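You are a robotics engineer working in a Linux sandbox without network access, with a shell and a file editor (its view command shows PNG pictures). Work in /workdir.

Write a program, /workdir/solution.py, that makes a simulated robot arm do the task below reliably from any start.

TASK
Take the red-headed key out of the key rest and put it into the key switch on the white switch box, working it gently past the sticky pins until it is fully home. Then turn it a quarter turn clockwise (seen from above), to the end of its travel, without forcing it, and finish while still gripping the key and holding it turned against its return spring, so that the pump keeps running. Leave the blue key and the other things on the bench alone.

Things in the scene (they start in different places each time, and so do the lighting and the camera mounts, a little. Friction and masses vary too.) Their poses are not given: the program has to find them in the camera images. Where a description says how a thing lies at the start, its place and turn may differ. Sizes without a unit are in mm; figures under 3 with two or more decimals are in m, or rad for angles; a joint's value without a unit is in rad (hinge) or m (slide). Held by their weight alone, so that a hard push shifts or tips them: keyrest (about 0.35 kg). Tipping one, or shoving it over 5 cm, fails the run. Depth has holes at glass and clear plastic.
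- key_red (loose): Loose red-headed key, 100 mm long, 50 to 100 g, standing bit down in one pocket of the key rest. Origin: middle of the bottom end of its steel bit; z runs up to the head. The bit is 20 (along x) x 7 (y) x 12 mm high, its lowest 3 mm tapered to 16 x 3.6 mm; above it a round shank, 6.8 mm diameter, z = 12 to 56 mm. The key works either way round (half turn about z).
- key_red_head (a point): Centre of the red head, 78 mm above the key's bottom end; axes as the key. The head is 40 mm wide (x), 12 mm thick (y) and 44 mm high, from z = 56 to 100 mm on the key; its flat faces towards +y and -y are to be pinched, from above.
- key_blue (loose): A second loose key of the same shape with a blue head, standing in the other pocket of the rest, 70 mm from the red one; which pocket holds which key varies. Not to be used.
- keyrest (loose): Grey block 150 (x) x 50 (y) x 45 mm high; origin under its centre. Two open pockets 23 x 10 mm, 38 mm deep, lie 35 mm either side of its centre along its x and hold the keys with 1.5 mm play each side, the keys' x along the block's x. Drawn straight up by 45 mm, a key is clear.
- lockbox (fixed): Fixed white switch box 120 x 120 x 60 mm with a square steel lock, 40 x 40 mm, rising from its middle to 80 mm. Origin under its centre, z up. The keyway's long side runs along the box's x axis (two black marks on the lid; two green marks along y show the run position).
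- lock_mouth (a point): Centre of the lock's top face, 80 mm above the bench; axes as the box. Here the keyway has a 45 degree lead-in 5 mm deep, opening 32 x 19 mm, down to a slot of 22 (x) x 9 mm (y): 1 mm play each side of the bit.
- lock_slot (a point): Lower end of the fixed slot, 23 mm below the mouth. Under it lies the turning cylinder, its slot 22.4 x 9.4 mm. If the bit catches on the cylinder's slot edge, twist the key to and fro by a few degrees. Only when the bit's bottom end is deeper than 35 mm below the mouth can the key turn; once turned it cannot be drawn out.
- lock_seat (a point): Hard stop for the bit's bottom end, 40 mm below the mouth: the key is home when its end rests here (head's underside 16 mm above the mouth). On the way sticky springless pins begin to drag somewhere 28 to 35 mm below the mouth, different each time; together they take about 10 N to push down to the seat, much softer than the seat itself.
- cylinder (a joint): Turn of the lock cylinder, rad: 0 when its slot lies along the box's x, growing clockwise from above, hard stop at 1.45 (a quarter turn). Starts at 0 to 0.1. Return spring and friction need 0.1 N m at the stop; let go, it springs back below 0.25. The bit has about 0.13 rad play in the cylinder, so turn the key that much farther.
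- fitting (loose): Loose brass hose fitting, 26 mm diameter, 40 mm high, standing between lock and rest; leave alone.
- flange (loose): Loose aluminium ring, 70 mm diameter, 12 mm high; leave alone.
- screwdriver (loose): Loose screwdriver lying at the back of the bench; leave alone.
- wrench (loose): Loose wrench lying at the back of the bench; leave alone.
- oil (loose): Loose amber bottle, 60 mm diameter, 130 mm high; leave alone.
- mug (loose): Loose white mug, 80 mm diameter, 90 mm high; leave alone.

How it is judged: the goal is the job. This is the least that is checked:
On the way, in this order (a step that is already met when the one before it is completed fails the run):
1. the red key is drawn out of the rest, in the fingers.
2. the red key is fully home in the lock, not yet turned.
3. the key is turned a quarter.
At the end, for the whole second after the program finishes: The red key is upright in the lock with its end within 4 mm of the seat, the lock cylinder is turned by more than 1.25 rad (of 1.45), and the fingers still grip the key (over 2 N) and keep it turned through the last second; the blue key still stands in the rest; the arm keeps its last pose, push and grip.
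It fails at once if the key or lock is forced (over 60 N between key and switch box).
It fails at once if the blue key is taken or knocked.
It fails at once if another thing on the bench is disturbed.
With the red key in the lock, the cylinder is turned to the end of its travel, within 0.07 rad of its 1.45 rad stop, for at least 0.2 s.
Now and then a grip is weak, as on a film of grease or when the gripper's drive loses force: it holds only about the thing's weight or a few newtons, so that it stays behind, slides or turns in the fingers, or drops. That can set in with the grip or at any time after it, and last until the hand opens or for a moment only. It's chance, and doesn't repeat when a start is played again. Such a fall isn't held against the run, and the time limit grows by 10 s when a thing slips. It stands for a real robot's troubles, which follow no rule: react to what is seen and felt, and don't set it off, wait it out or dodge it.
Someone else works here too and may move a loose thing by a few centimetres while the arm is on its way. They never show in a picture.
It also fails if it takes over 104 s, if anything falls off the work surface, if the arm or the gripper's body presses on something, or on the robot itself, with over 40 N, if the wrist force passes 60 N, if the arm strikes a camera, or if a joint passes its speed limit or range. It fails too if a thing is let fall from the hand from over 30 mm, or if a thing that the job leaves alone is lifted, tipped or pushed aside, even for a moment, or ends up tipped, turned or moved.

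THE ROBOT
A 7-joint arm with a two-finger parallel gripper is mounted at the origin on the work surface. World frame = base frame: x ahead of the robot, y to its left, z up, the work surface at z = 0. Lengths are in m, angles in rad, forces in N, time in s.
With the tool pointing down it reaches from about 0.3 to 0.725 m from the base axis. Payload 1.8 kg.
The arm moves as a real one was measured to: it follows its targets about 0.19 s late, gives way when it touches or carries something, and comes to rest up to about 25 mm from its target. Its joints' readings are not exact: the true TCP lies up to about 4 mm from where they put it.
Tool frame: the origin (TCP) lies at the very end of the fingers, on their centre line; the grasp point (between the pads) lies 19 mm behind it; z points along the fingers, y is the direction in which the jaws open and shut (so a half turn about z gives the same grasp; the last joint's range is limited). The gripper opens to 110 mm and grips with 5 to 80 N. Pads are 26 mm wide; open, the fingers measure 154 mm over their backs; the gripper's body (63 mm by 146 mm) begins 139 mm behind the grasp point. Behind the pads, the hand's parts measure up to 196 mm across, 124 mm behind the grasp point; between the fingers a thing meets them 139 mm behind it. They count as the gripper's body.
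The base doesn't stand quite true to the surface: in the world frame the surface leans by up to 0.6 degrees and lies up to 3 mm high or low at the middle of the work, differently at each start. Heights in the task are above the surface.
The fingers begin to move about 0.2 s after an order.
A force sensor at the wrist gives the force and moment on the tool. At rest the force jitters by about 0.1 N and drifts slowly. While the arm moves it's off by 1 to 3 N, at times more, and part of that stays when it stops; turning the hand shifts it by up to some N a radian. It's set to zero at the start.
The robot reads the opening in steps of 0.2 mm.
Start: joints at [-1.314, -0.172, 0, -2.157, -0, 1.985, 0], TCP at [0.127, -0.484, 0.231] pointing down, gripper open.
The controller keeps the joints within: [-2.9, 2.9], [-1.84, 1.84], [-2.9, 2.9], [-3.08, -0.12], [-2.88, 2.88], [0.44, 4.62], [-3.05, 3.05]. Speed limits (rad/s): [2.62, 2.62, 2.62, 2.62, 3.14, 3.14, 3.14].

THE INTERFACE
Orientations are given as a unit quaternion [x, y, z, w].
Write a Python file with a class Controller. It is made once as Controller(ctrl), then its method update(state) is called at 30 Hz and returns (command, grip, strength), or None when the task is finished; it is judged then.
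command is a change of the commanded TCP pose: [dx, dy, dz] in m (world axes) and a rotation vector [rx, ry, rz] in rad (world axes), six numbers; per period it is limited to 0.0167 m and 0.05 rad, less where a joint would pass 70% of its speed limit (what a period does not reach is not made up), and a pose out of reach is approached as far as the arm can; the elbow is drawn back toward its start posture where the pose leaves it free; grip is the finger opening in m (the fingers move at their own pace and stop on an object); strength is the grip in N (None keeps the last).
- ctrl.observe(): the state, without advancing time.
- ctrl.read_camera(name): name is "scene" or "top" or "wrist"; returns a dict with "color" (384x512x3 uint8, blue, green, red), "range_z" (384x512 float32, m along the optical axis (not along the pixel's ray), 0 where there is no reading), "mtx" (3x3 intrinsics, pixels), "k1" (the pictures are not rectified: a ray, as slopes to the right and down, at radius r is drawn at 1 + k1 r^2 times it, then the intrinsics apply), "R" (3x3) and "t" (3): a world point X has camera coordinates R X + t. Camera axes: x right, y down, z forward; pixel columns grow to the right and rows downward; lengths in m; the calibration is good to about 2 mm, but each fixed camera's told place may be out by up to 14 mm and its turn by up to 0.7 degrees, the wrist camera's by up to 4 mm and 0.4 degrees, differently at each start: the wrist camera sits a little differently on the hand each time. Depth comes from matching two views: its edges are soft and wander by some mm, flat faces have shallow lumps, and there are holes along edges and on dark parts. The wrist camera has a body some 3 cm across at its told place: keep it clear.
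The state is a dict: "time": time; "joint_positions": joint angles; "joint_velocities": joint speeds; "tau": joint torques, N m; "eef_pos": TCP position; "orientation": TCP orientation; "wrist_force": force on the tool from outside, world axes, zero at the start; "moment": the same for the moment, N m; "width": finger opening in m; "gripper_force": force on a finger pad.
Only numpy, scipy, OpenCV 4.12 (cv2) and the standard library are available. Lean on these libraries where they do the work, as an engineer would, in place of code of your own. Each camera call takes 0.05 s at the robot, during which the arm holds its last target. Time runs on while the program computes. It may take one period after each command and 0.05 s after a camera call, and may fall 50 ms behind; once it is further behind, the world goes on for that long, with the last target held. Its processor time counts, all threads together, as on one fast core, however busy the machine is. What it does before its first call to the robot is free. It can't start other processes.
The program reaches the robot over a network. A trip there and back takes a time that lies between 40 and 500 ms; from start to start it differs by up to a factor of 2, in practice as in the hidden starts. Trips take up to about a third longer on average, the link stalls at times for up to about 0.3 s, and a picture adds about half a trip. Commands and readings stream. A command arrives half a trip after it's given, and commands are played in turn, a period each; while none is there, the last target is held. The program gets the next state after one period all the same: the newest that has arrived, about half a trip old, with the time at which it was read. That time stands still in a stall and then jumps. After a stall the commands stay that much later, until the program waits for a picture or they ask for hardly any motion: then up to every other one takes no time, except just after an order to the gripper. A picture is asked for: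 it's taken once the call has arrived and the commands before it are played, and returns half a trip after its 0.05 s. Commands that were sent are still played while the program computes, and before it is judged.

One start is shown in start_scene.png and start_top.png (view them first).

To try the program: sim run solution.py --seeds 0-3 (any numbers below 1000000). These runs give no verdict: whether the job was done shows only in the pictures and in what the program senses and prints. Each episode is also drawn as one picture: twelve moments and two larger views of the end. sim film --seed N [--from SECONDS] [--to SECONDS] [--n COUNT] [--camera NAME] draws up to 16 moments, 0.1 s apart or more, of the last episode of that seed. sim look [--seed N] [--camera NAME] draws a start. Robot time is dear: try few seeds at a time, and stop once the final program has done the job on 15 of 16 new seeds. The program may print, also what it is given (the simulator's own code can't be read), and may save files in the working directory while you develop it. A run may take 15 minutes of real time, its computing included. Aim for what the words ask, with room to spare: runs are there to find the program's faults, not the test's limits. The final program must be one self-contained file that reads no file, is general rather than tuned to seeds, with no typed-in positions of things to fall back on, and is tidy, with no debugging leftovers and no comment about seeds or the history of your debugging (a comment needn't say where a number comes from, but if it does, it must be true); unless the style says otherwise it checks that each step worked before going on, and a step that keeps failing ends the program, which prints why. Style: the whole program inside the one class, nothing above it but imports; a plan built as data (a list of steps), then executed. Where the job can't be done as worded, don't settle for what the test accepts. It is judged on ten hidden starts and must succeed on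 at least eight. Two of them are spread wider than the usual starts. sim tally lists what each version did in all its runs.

View /workdir/start_scene.png

View /workdir/start_top.png

```bash
cd /workdir; ls -la; sim --help; sim run --help; sim look --help; sim film --help; nproc; python3 -c "import cv2,scipy,numpy;print(cv2.__version__,scipy.__version__,numpy.__version__)"
```

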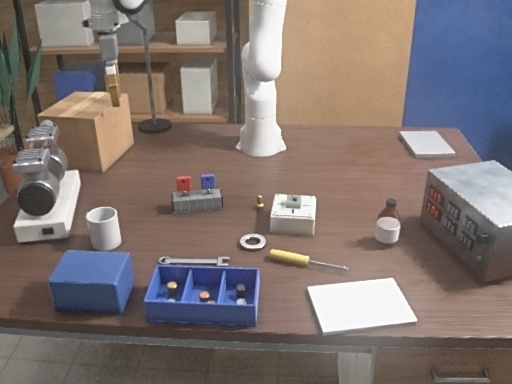

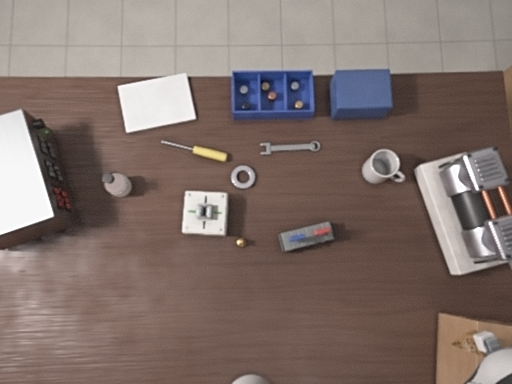

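```text
total 524
drwxr-xr-x  3 agent agent   4096 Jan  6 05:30 .
drwxr-xr-x 23 root  root    4096 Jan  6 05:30 ..
drwxr-xr-x  2 agent agent   4096 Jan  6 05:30 pics
-rw-r--r--  1 agent agent 269107 Jan  1  1970 start_scene.png
-rw-r--r--  1 agent agent 252388 Jan  1  1970 start_top.png
usage: sim [-h] {run,look,film,tally} ...

positional arguments:
  {run,look,film,tally}

options:
  -h, --help            show this help message and exit
usage: sim run [-h] [--seeds SEEDS] [--film] program

positional arguments:
  program

options:
  -h, --help     show this help message and exit
  --seeds SEEDS
  --film
usage: sim look [-h] [--seed SEED] [--camera CAMERA]

options:
  -h, --help       show this help message and exit
  --seed SEED
  --camera CAMERA
usage: sim film [-h] [--seed SEED] [--from START] [--to STOP] [--n N]
                [--camera CAMERA]

options:
  -h, --help       show this help message and exit
  --seed SEED
  --from START
  --to STOP
  --n N
  --camera CAMERA
4
4.12.0 1.16.1 2.3.5
```

```bash
cd /workdir; mkdir -p d; cat > probe0.py <<'E'
import numpy as np, pickle, time, os
class Controller:
    def __init__(s,ctrl):
        s.c=ctrl
    def update(s,st):
        o={n:s.c.read_camera(n) for n in("scene","top","wrist")}
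        o['st']=st
        print(st)
        for n in("scene","top","wrist"):
            c=o[n]; print(n,c['mtx'],c['k1'],c['R'],-c['R'].T@c['t'],list(c.keys()))
        print(os.getcwd(), [a for a in dir(s.c) if a[0]!='_'])
        pickle.dump(o,open('d/s_%d.pkl'%(int(abs(o['top']['t'][0])*1e6)%100000),'wb'))
        return None
E
sim run probe0.py --seeds 0-5; ls d pics
```

```text
seed 0: ran (3.13 s)
  peaks (forces smoothed over 0.04 s; joint_speed as a share of its limit): {'wrist_N': 0.08, 'joint_speed': 0.0}
  printed:
    {'time': 0.0, 'joint_positions': array([-1.31402142e+00, -1.62894778e-01,  4.07598585e-05, -2.15626311e+00,
           -3.26934502e-07,  1.98531676e+00,  4.01992672e-05]), 'joint_velocities': array([-1.24386277e-03,  3.92553454e-05, -9.73371984e-04,  1.69749215e-04,
            4.74401550e-04,  1.85707557e-03, -6.75839476e-04]), 'tau': array([ -0.0919887 , -28.38516015,  -0.1574304 ,  25.90609935,
             0.73911346,   2.85438149,   0.07791909]), 'eef_pos': array([ 0.12684993, -0.4830309 ,  0.22696076]), 'orientation': array([ 0.79181511, -0.6107476 , -0.00318991, -0.00245589]), 'wrist_force': array([0., 0., 0.]), 'moment': array([-0.00167164, -0.00108128, -0.00251441]), 'gripper_force': 0.0, 'width': 0.110568}
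    scene [[515.57042232   0.         247.46070156]
     [  0.         515.57042232 194.66968539]
     [  0.           0.           1.        ]] -0.12170450281840389 [[-0.07289507  0.99718467  0.01757935]
     [ 0.51714741  0.0528637  -0.85426225]
     [-0.85278653 -0.05318039 -0.51954498]] [1.75270158 0.07364325 0.82639023] ['color', 'range_z', 'mtx', 'k1', 'R', 't']
    top [[412.26563976   0.         257.27254154]
     [  0.         412.26563976 199.61210275]
     [  0.           0.           1.        ]] 0.05255416406571936 [[-0.01297757 -0.99990584 -0.00445998]
     [-0.98210173  0.01358443 -0.18786072]
     [ 0.18790362  0.00194218 -0.98218555]] [ 0.3415413  -0.02459349  1.20508558] ['color', 'range_z', 'mtx', 'k1', 'R', 't']
    wrist [[365.47752242   0.         253.88108244]
     [  0.         365.47752242 193.11546966]
     [  0.           0.           1.        ]] -0.09547234632981061 [[-9.67046047e-01 -2.54601354e-01  3.05323621e-04]
     [-2.46811213e-01  9.37749981e-01  2.44354657e-01]
     [-6.24993439e-02  2.36226848e-01 -9.69685881e-01]] [ 0.13373044 -0.5648435   0.4479145 ] ['color', 'range_z', 'mtx', 'k1', 'R', 't']
    /workdir ['IKError', 'observe', 'read_camera']
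seed 1: ran (3.95 s)
  peaks (forces smoothed over 0.04 s; joint_speed as a share of its limit): {'wrist_N': 0.06, 'joint_speed': 0.0}
  printed:
    {'time': 0.0, 'joint_positions': array([-1.31399551e+00, -1.62882301e-01,  4.75156064e-06, -2.15629037e+00,
            7.03482365e-06,  1.98538520e+00, -1.07816664e-05]), 'joint_velocities': array([-0.00118032,  0.00027515,  0.00113163,  0.0006571 ,  0.00046606,
            0.00105832,  0.00021352]), 'tau': array([  0.17495455, -28.43249218,   0.1728595 ,  25.95461207,
             0.81014626,   2.866078  ,   0.07685586]), 'eef_pos': array([ 0.12685065, -0.48304189,  0.22694757]), 'orientation': array([ 0.79182687, -0.61073244, -0.00317463, -0.0024522 ]), 'wrist_force': array([0., 0., 0.]), 'moment': array([ 0.00248124, -0.00567697,  0.00167959]), 'gripper_force': 0.0, 'width': 0.110568}
    scene [[515.57042232   0.         247.46070156]
     [  0.         515.57042232 194.66968539]
     [  0.           0.           1.        ]] -0.12170450281840389 [[-0.05422953  0.99846177  0.01154385]
     [ 0.50005874  0.03716278 -0.86519373]
     [-0.86429186 -0.04114644 -0.50130485]] [1.76519791 0.05958739 0.7671613 ] ['color', 'range_z', 'mtx', 'k1', 'R', 't']
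    top [[412.26563976   0.         257.27254154]
     [  0.         412.26563976 199.61210275]
     [  0.           0.           1.        ]] 0.05255416406571936 [[-0.04174467 -0.99903707 -0.01350232]
     [-0.98113938  0.04354221 -0.18833373]
     [ 0.1887403   0.00538573 -0.98201227]] [ 0.32402144 -0.00362593  1.21888806] ['color', 'range_z', 'mtx', 'k1', 'R', 't']
    wrist [[365.47752242   0.         253.88108244]
     [  0.         365.47752242 193.11546966]
     [  0.           0.           1.        ]] -0.09547234632981061 [[-9.67046128e-01 -2.54601047e-01  3.05375896e-04]
     [-2.46811519e-01  9.37752394e-01  2.44345087e-01]
     [-6.24968819e-02  2.36217600e-01 -9.69688293e-01]] [ 0.13372878 -0.56484211  0.44792169] ['color', 'range_z', 'mtx', 'k1', 'R', 't']
    /workdir ['IKError', 'observe', 'read_camera']
seed 2: ran (3.15 s)
  peaks (forces smoothed over 0.04 s; joint_speed as a share of its limit): {'wrist_N': 0.09, 'joint_speed': 0.0}
  printed:
    {'time': 0.0, 'joint_positions': array([-1.31396063e+00, -1.62867767e-01,  2.13789274e-05, -2.15626511e+00,
           -2.10633726e-05,  1.98540582e+00,  6.27828778e-06]), 'joint_velocities': array([ 0.00067744,  0.00078113,  0.00047546, -0.00026177,  0.00048673,
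            0.00015977,  0.00031974]), 'tau': array([-1.54177109e-01, -2.83555380e+01, -2.92506726e-01,  2.59109082e+01,
            7.53005574e-01,  2.86139469e+00,  9.37261893e-03]), 'eef_pos': array([ 0.12687165, -0.48305349,  0.22695392]), 'orientation': array([ 0.79184086, -0.61071441, -0.00317096, -0.00243128]), 'wrist_force': array([0., 0., 0.]), 'moment': array([ 0.00062489,  0.0032601 , -0.00177558]), 'gripper_force': 0.0, 'width': 0.110568}
    scene [[515.57042232   0.         247.46070156]
     [  0.         515.57042232 194.66968539]
     [  0.           0.           1.        ]] -0.12170450281840389 [[-0.07674763  0.99702455 -0.00720108]
     [ 0.51893462  0.03377673 -0.85414635]
     [-0.85136165 -0.06929059 -0.51998284]] [1.76788393 0.08527727 0.80351923] ['color', 'range_z', 'mtx', 'k1', 'R', 't']
    top [[412.26563976   0.         257.27254154]
     [  0.         412.26563976 199.61210275]
     [  0.           0.           1.        ]] 0.05255416406571936 [[ 0.01301102 -0.99973559  0.01895963]
     [-0.98025802 -0.0164942  -0.1970334 ]
     [ 0.19729403 -0.01602173 -0.98021343]] [3.30210628e-01 2.95776244e-04 1.23051995e+00] ['color', 'range_z', 'mtx', 'k1', 'R', 't']
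    wrist [[365.47752242   0.         253.88108244]
     [  0.         365.47752242 193.11546966]
     [  0.           0.           1.        ]] -0.09547234632981061 [[-9.67046063e-01 -2.54601293e-01  3.05443023e-04]
     [-2.46811012e-01  9.37749574e-01  2.44356421e-01]
     [-6.24998899e-02  2.36228528e-01 -9.69685437e-01]] [ 0.13373117 -0.56484257  0.44791499] ['color', 'range_z', 'mtx', 'k1', 'R', 't']
    /workdir ['IKError', 'observe', 'read_camera']
seed 3: ran (3.42 s)
  peaks (forces smoothed over 0.04 s; joint_speed as a share of its limit): {'wrist_N': 0.07, 'joint_speed': 0.0}
  printed:
    {'time': 0.0, 'joint_positions': array([-1.31398576e+00, -1.62890793e-01, -4.41905588e-06, -2.15627235e+00,
            4.18716514e-05,  1.98537283e+00,  1.44358252e-05]), 'joint_velocities': array([ 1.97270926e-04,  9.39392652e-04, -1.07386001e-04, -7.58319414e-04,
           -9.49831306e-05, -8.72660423e-04,  5.86113085e-04]), 'tau': array([ -0.27346592, -28.50092197,  -0.47111254,  25.8116096 ,
             0.73768176,   2.87952433,   0.09069035]), 'eef_pos': array([ 0.12686179, -0.48304347,  0.22695921]), 'orientation': array([ 0.79181509, -0.61074776, -0.00315889, -0.00246103]), 'wrist_force': array([0., 0., 0.]), 'moment': array([-0.00165138, -0.00229571, -0.00351054]), 'gripper_force': 0.0, 'width': 0.110568}
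    scene [[515.57042232   0.         247.46070156]
     [  0.         515.57042232 194.66968539]
     [  0.           0.           1.        ]] -0.12170450281840389 [[-0.07539794  0.9971291  -0.00697897]
     [ 0.52837962  0.03401594 -0.84832653]
     [-0.84565367 -0.06764961 -0.52942742]] [1.76310546 0.07488519 0.81317352] ['color', 'range_z', 'mtx', 'k1', 'R', 't']
    top [[412.26563976   0.         257.27254154]
     [  0.         412.26563976 199.61210275]
     [  0.           0.           1.        ]] 0.05255416406571936 [[ 0.02345698 -0.9997141  -0.00463517]
     [-0.98481514 -0.02230914 -0.1721669 ]
     [ 0.17201427  0.0086033  -0.98505689]] [ 0.33228277 -0.01100019  1.22621027] ['color', 'range_z', 'mtx', 'k1', 'R', 't']
    wrist [[365.47752242   0.         253.88108244]
     [  0.         365.47752242 193.11546966]
     [  0.           0.           1.        ]] -0.09547234632981061 [[-9.67046061e-01 -2.54601300e-01  3.05249490e-04]
     [-2.46812005e-01  9.37753118e-01  2.44341817e-01]
     [-6.24959928e-02  2.36214452e-01 -9.69689117e-01]] [ 0.13373016 -0.56484025  0.44792289] ['color', 'range_z', 'mtx', 'k1', 'R', 't']
    /workdir ['IKError', 'observe', 'read_camera']
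seed 4: ran (3.01 s)
  peaks (forces smoothed over 0.04 s; joint_speed as a share of its limit): {'wrist_N': 0.06, 'joint_speed': 0.0}
  printed:
    {'time': 0.0, 'joint_positions': array([-1.31398924e+00, -1.62886708e-01,  1.41289229e-05, -2.15625079e+00,
            1.25819627e-05,  1.98537066e+00, -4.15839599e-05]), 'joint_velocities': array([-0.00032286, -0.00054637, -0.000589  , -0.00035244,  0.00011589,
           -0.00087167,  0.00067118]), 'tau': array([ 1.33883118e-01, -2.85940022e+01,  2.56352462e-02,  2.58783679e+01,
            7.36541606e-01,  2.92398556e+00, -5.91697258e-03]), 'eef_pos': array([ 0.12686267, -0.48305162,  0.2269671 ]), 'orientation': array([ 0.79184038, -0.61071503, -0.00316187, -0.00244463]), 'wrist_force': array([0., 0., 0.]), 'moment': array([ 0.00652054, -0.00468332,  0.00700231]), 'gripper_force': 0.0, 'width': 0.110568}
    scene [[515.57042232   0.         247.46070156]
     [  0.         515.57042232 194.66968539]
     [  0.           0.           1.        ]] -0.12170450281840389 [[-0.07017829  0.99748674 -0.00975801]
     [ 0.49438766  0.02628315 -0.86884408]
     [-0.86640397 -0.06579823 -0.49498964]] [1.77259008 0.10129481 0.8052272 ] ['color', 'range_z', 'mtx', 'k1', 'R', 't']
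    top [[412.26563976   0.         257.27254154]
     [  0.         412.26563976 199.61210275]
     [  0.           0.           1.        ]] 0.05255416406571936 [[ 0.08842336 -0.99607751  0.00330279]
     [-0.97745565 -0.08740756 -0.1921988 ]
     [ 0.19173359  0.01376654 -0.98135045]] [ 0.32379447 -0.01640655  1.22136297] ['color', 'range_z', 'mtx', 'k1', 'R', 't']
    wrist [[365.47752242   0.         253.88108244]
     [  0.         365.47752242 193.11546966]
     [  0.           0.           1.        ]] -0.09547234632981061 [[-9.67046003e-01 -2.54601521e-01  3.05395896e-04]
     [-2.46812268e-01  9.37753387e-01  2.44340521e-01]
     [-6.24958543e-02  2.36213149e-01 -9.69689443e-01]] [ 0.1337276  -0.56484207  0.44792443] ['color', 'range_z', 'mtx', 'k1', 'R', 't']
    /workdir ['IKError', 'observe', 'read_camera']
seed 5: ran (3.7 s)
  peaks (forces smoothed over 0.04 s; joint_speed as a share of its limit): {'wrist_N': 0.09, 'joint_speed': 0.0}
  printed:
    {'time': 0.0, 'joint_positions': array([-1.31398383e+00, -1.62888724e-01,  7.26861145e-06, -2.15630613e+00,
            1.74524817e-05,  1.98533754e+00, -4.93142595e-05]), 'joint_velocities': array([-0.00061757, -0.00070312,  0.00102009, -0.00100668,  0.00026513,
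           -0.00210608, -0.00020247]), 'tau': array([ -0.06642346, -28.36140856,  -0.18015293,  25.8377997 ,
             0.71425294,   2.8521454 ,   0.10364992]), 'eef_pos': array([ 0.12685452, -0.48301735,  0.22693932]), 'orientation': array([ 0.79184158, -0.61071318, -0.00319438, -0.00247325]), 'wrist_force': array([0., 0., 0.]), 'moment': array([-0.00055106,  0.00147501,  0.00236446]), 'gripper_force': 0.0, 'width': 0.110568}
    scene [[515.57042232   0.         247.46070156]
     [  0.         515.57042232 194.66968539]
     [  0.           0.           1.        ]] -0.12170450281840389 [[-0.08711055  0.99589919  0.02442466]
     [ 0.50763955  0.06547194 -0.8590783 ]
     [-0.8571545  -0.06243587 -0.51126111]] [1.76285158 0.06417068 0.80555982] ['color', 'range_z', 'mtx', 'k1', 'R', 't']
    top [[412.26563976   0.         257.27254154]
     [  0.         412.26563976 199.61210275]
     [  0.           0.           1.        ]] 0.05255416406571936 [[-0.02139154 -0.99974004  0.00789037]
     [-0.98238875  0.01955369 -0.18582249]
     [ 0.1856199  -0.01172644 -0.98255165]] [ 0.32826171 -0.00543018  1.20631389] ['color', 'range_z', 'mtx', 'k1', 'R', 't']
    wrist [[365.47752242   0.         253.88108244]
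     [  0.         365.47752242 193.11546966]
     [  0.           0.           1.        ]] -0.09547234632981061 [[-9.67046080e-01 -2.54601229e-01  3.05362592e-04]
     [-2.46810654e-01  9.37748398e-01  2.44361297e-01]
     [-6.25010398e-02  2.36233268e-01 -9.69684208e-01]] [ 0.13373226 -0.56484322  0.44791113] ['color', 'range_z', 'mtx', 'k1', 'R', 't']
    /workdir ['IKError', 'observe', 'read_camera']
6 run
d:
s_13107.pkl
s_14784.pkl
s_26361.pkl
s_27330.pkl
s_49007.pkl
s_7925.pkl

pics:
```

```bash
cd /workdir; cat > v.py <<'E'
import pickle,glob,cv2,numpy as np,os
fs=sorted(glob.glob('d/s_*.pkl'),key=os.path.getmtime)
O=[pickle.load(open(f,'rb')) for f in fs]
for n in('top','scene'):
    im=[o[n]['color'] for o in O]
    cv2.imwrite(f'v_{n}.png',np.vstack([np.hstack(im[:3]),np.hstack(im[3:])]))
o=O[0]
def dv(d,a,b): 
    x=cv2.applyColorMap(np.clip((d-a)/(b-a)*255,0,255).astype('u1'),cv2.COLORMAP_TURBO); x[d==0]=0; return x
cv2.imwrite('v_d.png',np.vstack([np.hstack([o['wrist']['color'],dv(o['wrist']['range_z'],.1,.55)]),np.hstack([dv(o['top']['range_z'],1.05,1.3),dv(o['scene']['range_z'],1,2)])]))
E
python3 v.py; ls -R pics
```

View /workdir/v_top.png

View /workdir/v_scene.png

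View /workdir/v_d.png

```text
pics:
```

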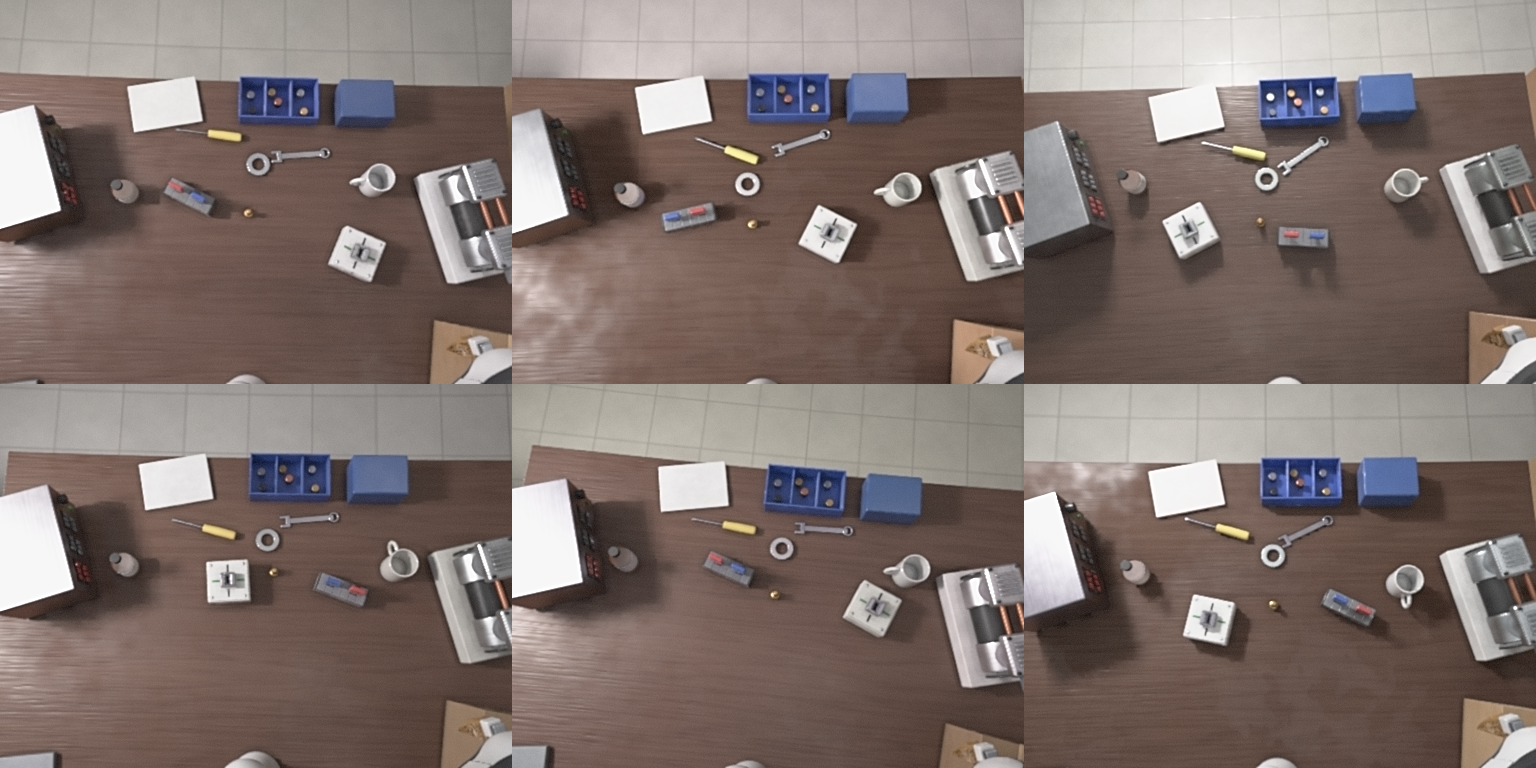

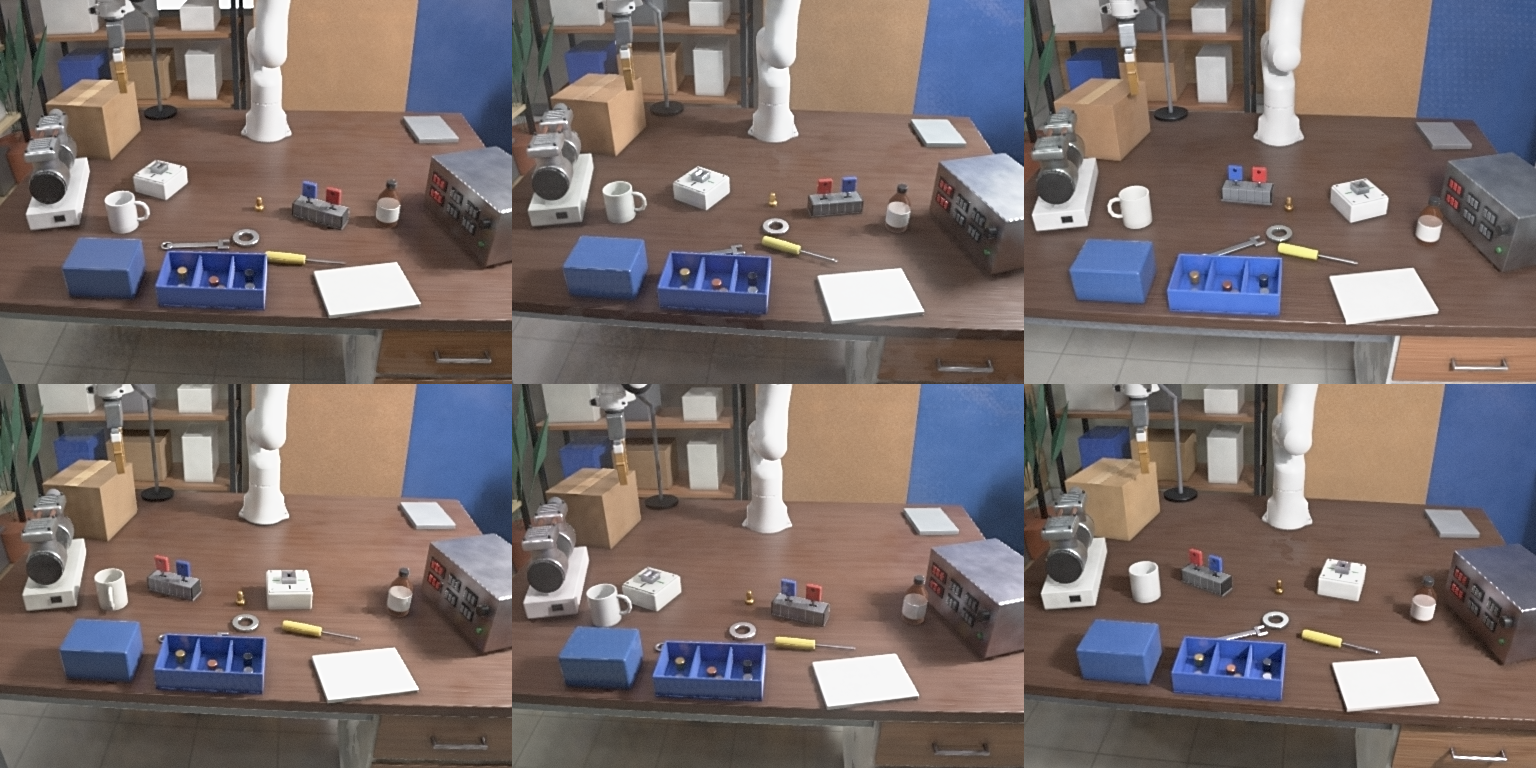

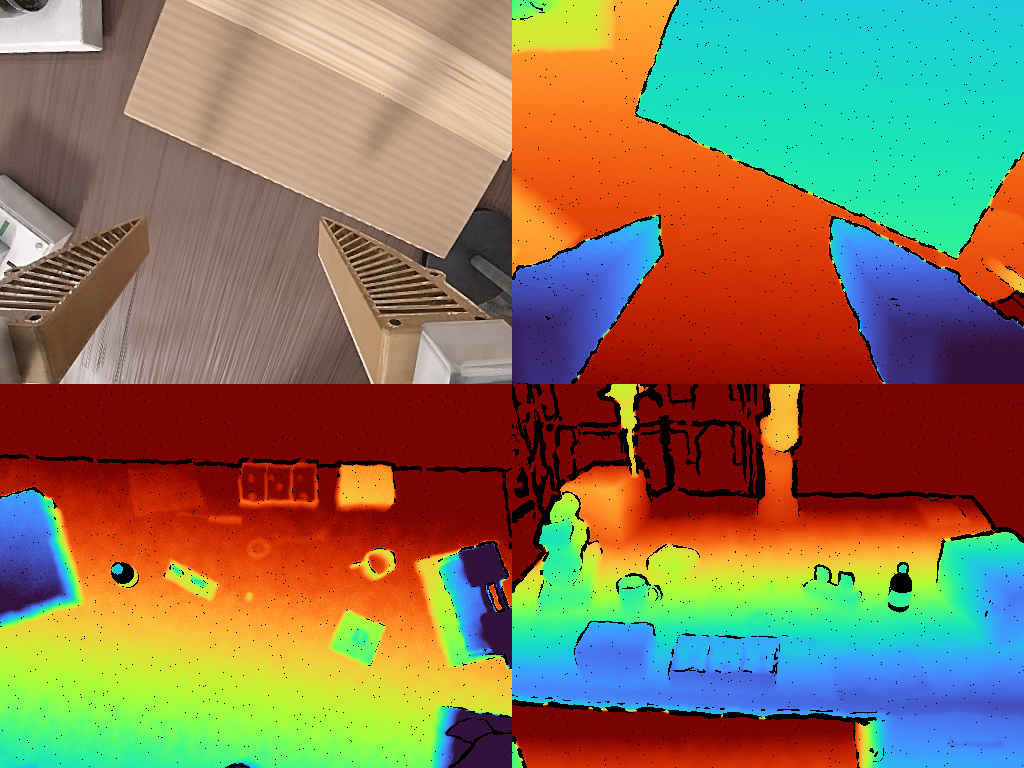

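```bash
cd /workdir; cat > c0.py <<'E'
import numpy as np,cv2
def rays(cam):
    h,w=cam['range_z'].shape
    u,v=np.meshgrid(np.arange(w,dtype='f4'),np.arange(h,dtype='f4'))
    p=cv2.undistortPoints(np.stack([u,v],-1).reshape(-1,1,2),cam['mtx'],np.array([cam['k1'],0,0,0.])).reshape(h,w,2)
    return np.dstack([p,np.ones((h,w))])
def cloud(cam):
    P=(rays(cam)*cam['range_z'][...,None]-cam['t'])@cam['R']
    P[cam['range_z']<=0]=np.nan
    return P
def coarse(cam,dbg=False):
    P=cloud(cam); r=np.hypot(P[...,0],P[...,1])
    zone=(r>.25)&(r<.8)&(P[...,0]>.15)
    Q=P[zone&(abs(P[...,2])<.04)][::7]
    A=np.c_[Q[:,:2],np.ones(len(Q))];k=np.ones(len(Q),bool)
    for tol in(.015,.008,.004,.004):
        c=np.linalg.lstsq(A[k],Q[k,2],rcond=None)[0];k=abs(A@c-Q[:,2])<tol
    H=P[...,2]-P[...,:2]@c[:2]-c[2]
    b,g,rr=cam['color'].astype(float).transpose(2,0,1)
    hsv=cv2.cvtColor(cam['color'],cv2.COLOR_BGR2HSV)
    out={}
    for name,m in(('red',(rr>1.6*g)&(rr>1.6*b)&(rr>80)&(H>.04)&(H<.125)),('blue',(b>1.4*rr)&(b>1.25*g)&(H>.04)&(H<.125)),('box',(H>.045)&(H<.09))):
        n,L=cv2.connectedComponents((m&zone).astype('u1'))
        for i in range(1,n):
            q=P[L==i]
            if len(q)<6: continue
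            rect=cv2.minAreaRect((q[:,:2]*1000).astype('f4'))
            if dbg: print(name,len(q),np.round(rect[0]),np.round(rect[1]),round(rect[2]),np.round(np.percentile(H[L==i],[50,90]),3),np.median(hsv[L==i],0))
            out.setdefault(name,[]).append((np.array(rect[0])/1000,np.array(rect[1])/1000,rect[2],len(q)))
    if dbg: print(c)
    return out
if __name__=='__main__':
    import pickle,glob,os
    for f in sorted(glob.glob('d/s_*.pkl'),key=os.path.getmtime):
        print(f);coarse(pickle.load(open(f,'rb'))['top'],True)
E
python3 c0.py
```

```text
d/s_27330.pkl
red 19 [590. 211.] [24.  7.] 63 [0.102 0.106] [179. 100. 184.]
red 7 [565. 496.] [10.  1.] 8 [0.112 0.119] [  0. 104.  90.]
red 16 [564. 494.] [12.  3.] 21 [0.08  0.088] [  1.  111.5  89.5]
red 9 [548. 489.] [10.  2.] 19 [0.082 0.091] [  1. 105.  88.]
blue 81 [564. 149.] [44. 20.] 46 [0.096 0.106] [115.  91. 162.]
box 419 [ 630. -362.] [ 79. 127.] 30 [0.064 0.077] [165.   7. 208.]
box 543 [495. 554.] [ 97. 233.] 48 [0.069 0.086] [ 8. 93. 55.]
box 424 [575. 176.] [145.  46.] 63 [0.05  0.081] [135.  23. 139.]
box 1963 [ 473. -550.] [330. 118.] 35 [0.064 0.069] [165.   5. 197.]
box 44 [571. 347.] [18. 52.] 49 [0.05  0.055] [  8.   30.5 121. ]
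box 1655 [ 418. -307.] [118. 120.] 67 [0.059 0.072] [160.   5. 216.]
box 257 [ 195. -526.] [22. 90.] 68 [0.065 0.085] [ 13.  89. 160.]
box 6 [ 219. -664.] [36.  0.] 85 [0.063 0.081] [10.  90.5 76. ]
[0.00694646 0.00917286 0.00403742]
d/s_14784.pkl
red 11 [582. 500.] [9. 3.] 19 [0.078 0.084] [  1. 109.  90.]
red 16 [568. 498.] [16.  3.] 27 [0.116 0.123] [  1.  113.5  97. ]
red 14 [564. 492.] [13.  3.] 34 [0.08  0.086] [  1.  112.5  90. ]
red 9 [548. 487.] [11.  2.] 16 [0.122 0.124] [  1. 107.  94.]
red 8 [548. 488.] [8. 2.] 12 [0.081 0.086] [  1. 107.  93.]
red 48 [526. 173.] [ 7. 29.] 10 [0.099 0.107] [  0.  109.5 197.5]
blue 75 [514. 241.] [18. 36.] 13 [0.098 0.104] [114.  94. 177.]
box 411 [ 586. -399.] [ 80. 111.] 37 [0.066 0.078] [ 18.  12. 218.]
box 2147 [ 461. -558.] [336. 124.] 36 [0.064 0.07 ] [ 15.  13. 195.]
box 555 [498. 553.] [ 94. 227.] 48 [0.07  0.087] [ 9. 98. 77.]
box 31 [571. 354.] [11. 41.] 58 [0.052 0.057] [170.  18. 141.]
box 365 [518. 210.] [ 43. 144.] 14 [0.05  0.079] [126.  23. 144.]
box 1649 [ 467. -185.] [118. 117.] 62 [0.06  0.074] [ 10.   4. 234.]
box 213 [ 188. -523.] [ 9. 77.] 76 [0.063 0.084] [ 13.  89. 191.]
box 6 [ 215. -607.] [13.  1.] 89 [0.078 0.083] [ 12.   89.  106.5]
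[-0.00195008  0.00814933  0.00416962]
d/s_26361.pkl
red 63 [545. 512.] [43.  6.] 27 [0.095 0.117] [  1. 111. 102.]
red 35 [443. -20.] [27. 10.] 85 [0.099 0.104] [  0. 107. 188.]
blue 7 [799.  21.] [ 2. 12.] 2 [0.045 0.052] [113. 150. 106.]
blue 54 [796. -29.] [76.  6.] 87 [0.048 0.053] [113. 154. 105.]
blue 10 [797.  45.] [ 3. 13.] 4 [0.047 0.051] [113.5 141.   99. ]
blue 61 [439. -89.] [32. 15.] 85 [0.096 0.104] [113.  95. 168.]
box 8 [798.   4.] [3. 9.] 3 [0.048 0.05 ] [113.  153.  115.5]
box 25 [796. -28.] [42.  5.] 86 [0.051 0.054] [113. 153. 112.]
box 6 [797.  45.] [12.  2.] 88 [0.05  0.051] [113.5 141.  107. ]
box 2177 [ 459. -542.] [344. 133.] 35 [0.065 0.07 ] [  8.   5. 210.]
box 437 [ 588. -361.] [ 77. 111.] 40 [0.065 0.078] [ 15.  16. 168.]
box 35 [612. 422.] [16. 50.] 50 [0.049 0.053] [  9.  26. 135.]
box 505 [481. 566.] [ 98. 228.] 50 [0.069 0.086] [ 6. 48. 54.]
box 1700 [474. 268.] [126. 120.] 24 [0.06  0.073] [  6.   3. 235.]
box 393 [438. -56.] [129.  46.] 86 [0.049 0.079] [120.  19. 145.]
box 175 [ 188. -513.] [28. 78.] 55 [0.066 0.085] [ 13.  88. 149.]
[-0.01128638  0.01022162 -0.0026133 ]
d/s_13107.pkl
red 7 [570. 491.] [12.  1.] 19 [0.075 0.083] [  2. 106.  86.]
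red 11 [553. 487.] [15.  2.] 32 [0.113 0.118] [  1. 108.  86.]
red 10 [552. 485.] [11.  2.] 16 [0.079 0.083] [  1.5 115.   87.5]
red 61 [ 523. -280.] [31. 25.] 69 [0.097 0.103] [  0. 111. 156.]
blue 59 [ 543. -212.] [35. 20.] 69 [0.099 0.107] [114.  94. 136.]
box 417 [ 609. -412.] [89. 96.] 69 [0.067 0.079] [ 12.  17. 190.]
box 554 [489. 549.] [109. 259.] 48 [0.069 0.086] [ 7. 91. 60.]
box 1948 [ 462. -562.] [330. 112.] 34 [0.064 0.07 ] [ 15.  11. 170.]
box 32 [579. 365.] [11. 39.] 70 [0.051 0.055] [  8.   25.  131.5]
box 1605 [544.  84.] [119. 121.] 5 [0.06  0.072] [ 15.   6. 223.]
box 387 [ 530. -243.] [140.  45.] 71 [0.05  0.081] [144.  24. 125.]
box 206 [ 196. -540.] [37. 96.] 51 [0.07  0.086] [ 14.  79. 147.]
box 12 [ 209. -649.] [44.  2.] 82 [0.072 0.087] [12. 85. 75.]
[ 0.00856107 -0.00489885 -0.00134784]
d/s_49007.pkl
red 45 [606. 156.] [33. 13.] 63 [0.1   0.104] [179. 109. 178.]
blue 85 [796. -25.] [119.   5.] 89 [0.048 0.054] [115. 119. 107.]
blue 70 [587.  89.] [40. 22.] 70 [0.098 0.105] [113.5  93.  150. ]
box 54 [796. -12.] [95.  5.] 89 [0.05  0.055] [115. 119. 107.]
box 6 [795. -72.] [12.  2.] 89 [0.049 0.052] [114.  120.5 110.5]
box 546 [486. 557.] [101. 249.] 50 [0.069 0.086] [ 6. 87. 59.]
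box 161 [607. 164.] [58. 44.] 69 [0.053 0.083] [172.  39. 138.]
box 423 [ 626. -401.] [ 83. 106.] 37 [0.066 0.078] [  8.   8. 184.]
box 28 [578. 415.] [10. 41.] 59 [0.05  0.054] [  4.  23. 115.]
box 148 [586.  98.] [65. 42.] 67 [0.053 0.081] [120.  33. 122.]
box 2185 [ 456. -552.] [343. 123.] 33 [0.064 0.07 ] [176.  12. 185.]
box 1636 [ 514. -304.] [118. 123.] 64 [0.06  0.071] [ 15.  11. 190.]
box 160 [ 185. -526.] [27. 72.] 54 [0.065 0.086] [ 13.  83. 142.]
[-0.00855654 -0.00084878 -0.00398299]
d/s_7925.pkl
red 8 [574. 501.] [6. 2.] 34 [0.109 0.119] [  2.  108.5  92.5]
red 24 [550. 491.] [33.  3.] 23 [0.113 0.122] [  1.  111.5  96. ]
red 8 [575. 502.] [12.  2.] 40 [0.065 0.075] [  2.  108.5  93. ]
red 12 [559. 495.] [13.  3.] 22 [0.069 0.078] [  2.  111.5  90.5]
red 59 [ 463. -242.] [33. 13.] 65 [0.099 0.105] [  0. 111. 146.]
blue 78 [ 496. -183.] [37. 18.] 63 [0.097 0.106] [114. 100. 154.]
box 2162 [ 462. -554.] [337. 121.] 34 [0.065 0.07 ] [ 15.   5. 195.]
box 539 [494. 551.] [102. 240.] 48 [0.069 0.086] [ 6. 79. 50.]
box 12 [610. 435.] [21. 17.] 78 [0.063 0.086] [  8.   33.  112.5]
box 31 [583. 378.] [13. 49.] 62 [0.05  0.054] [  8.  33. 140.]
box 456 [ 546. -373.] [ 83. 122.] 57 [0.063 0.076] [  8.5   6.  192. ]
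box 357 [ 478. -213.] [135.  45.] 63 [0.051 0.081] [120.  29. 125.]
box 1708 [450. 186.] [125. 117.] 80 [0.06  0.072] [ 15.   2. 235.]
box 209 [ 189. -527.] [22. 76.] 62 [0.066 0.086] [ 15.  84. 167.]
[-0.00103927  0.00918383 -0.00802648]
```

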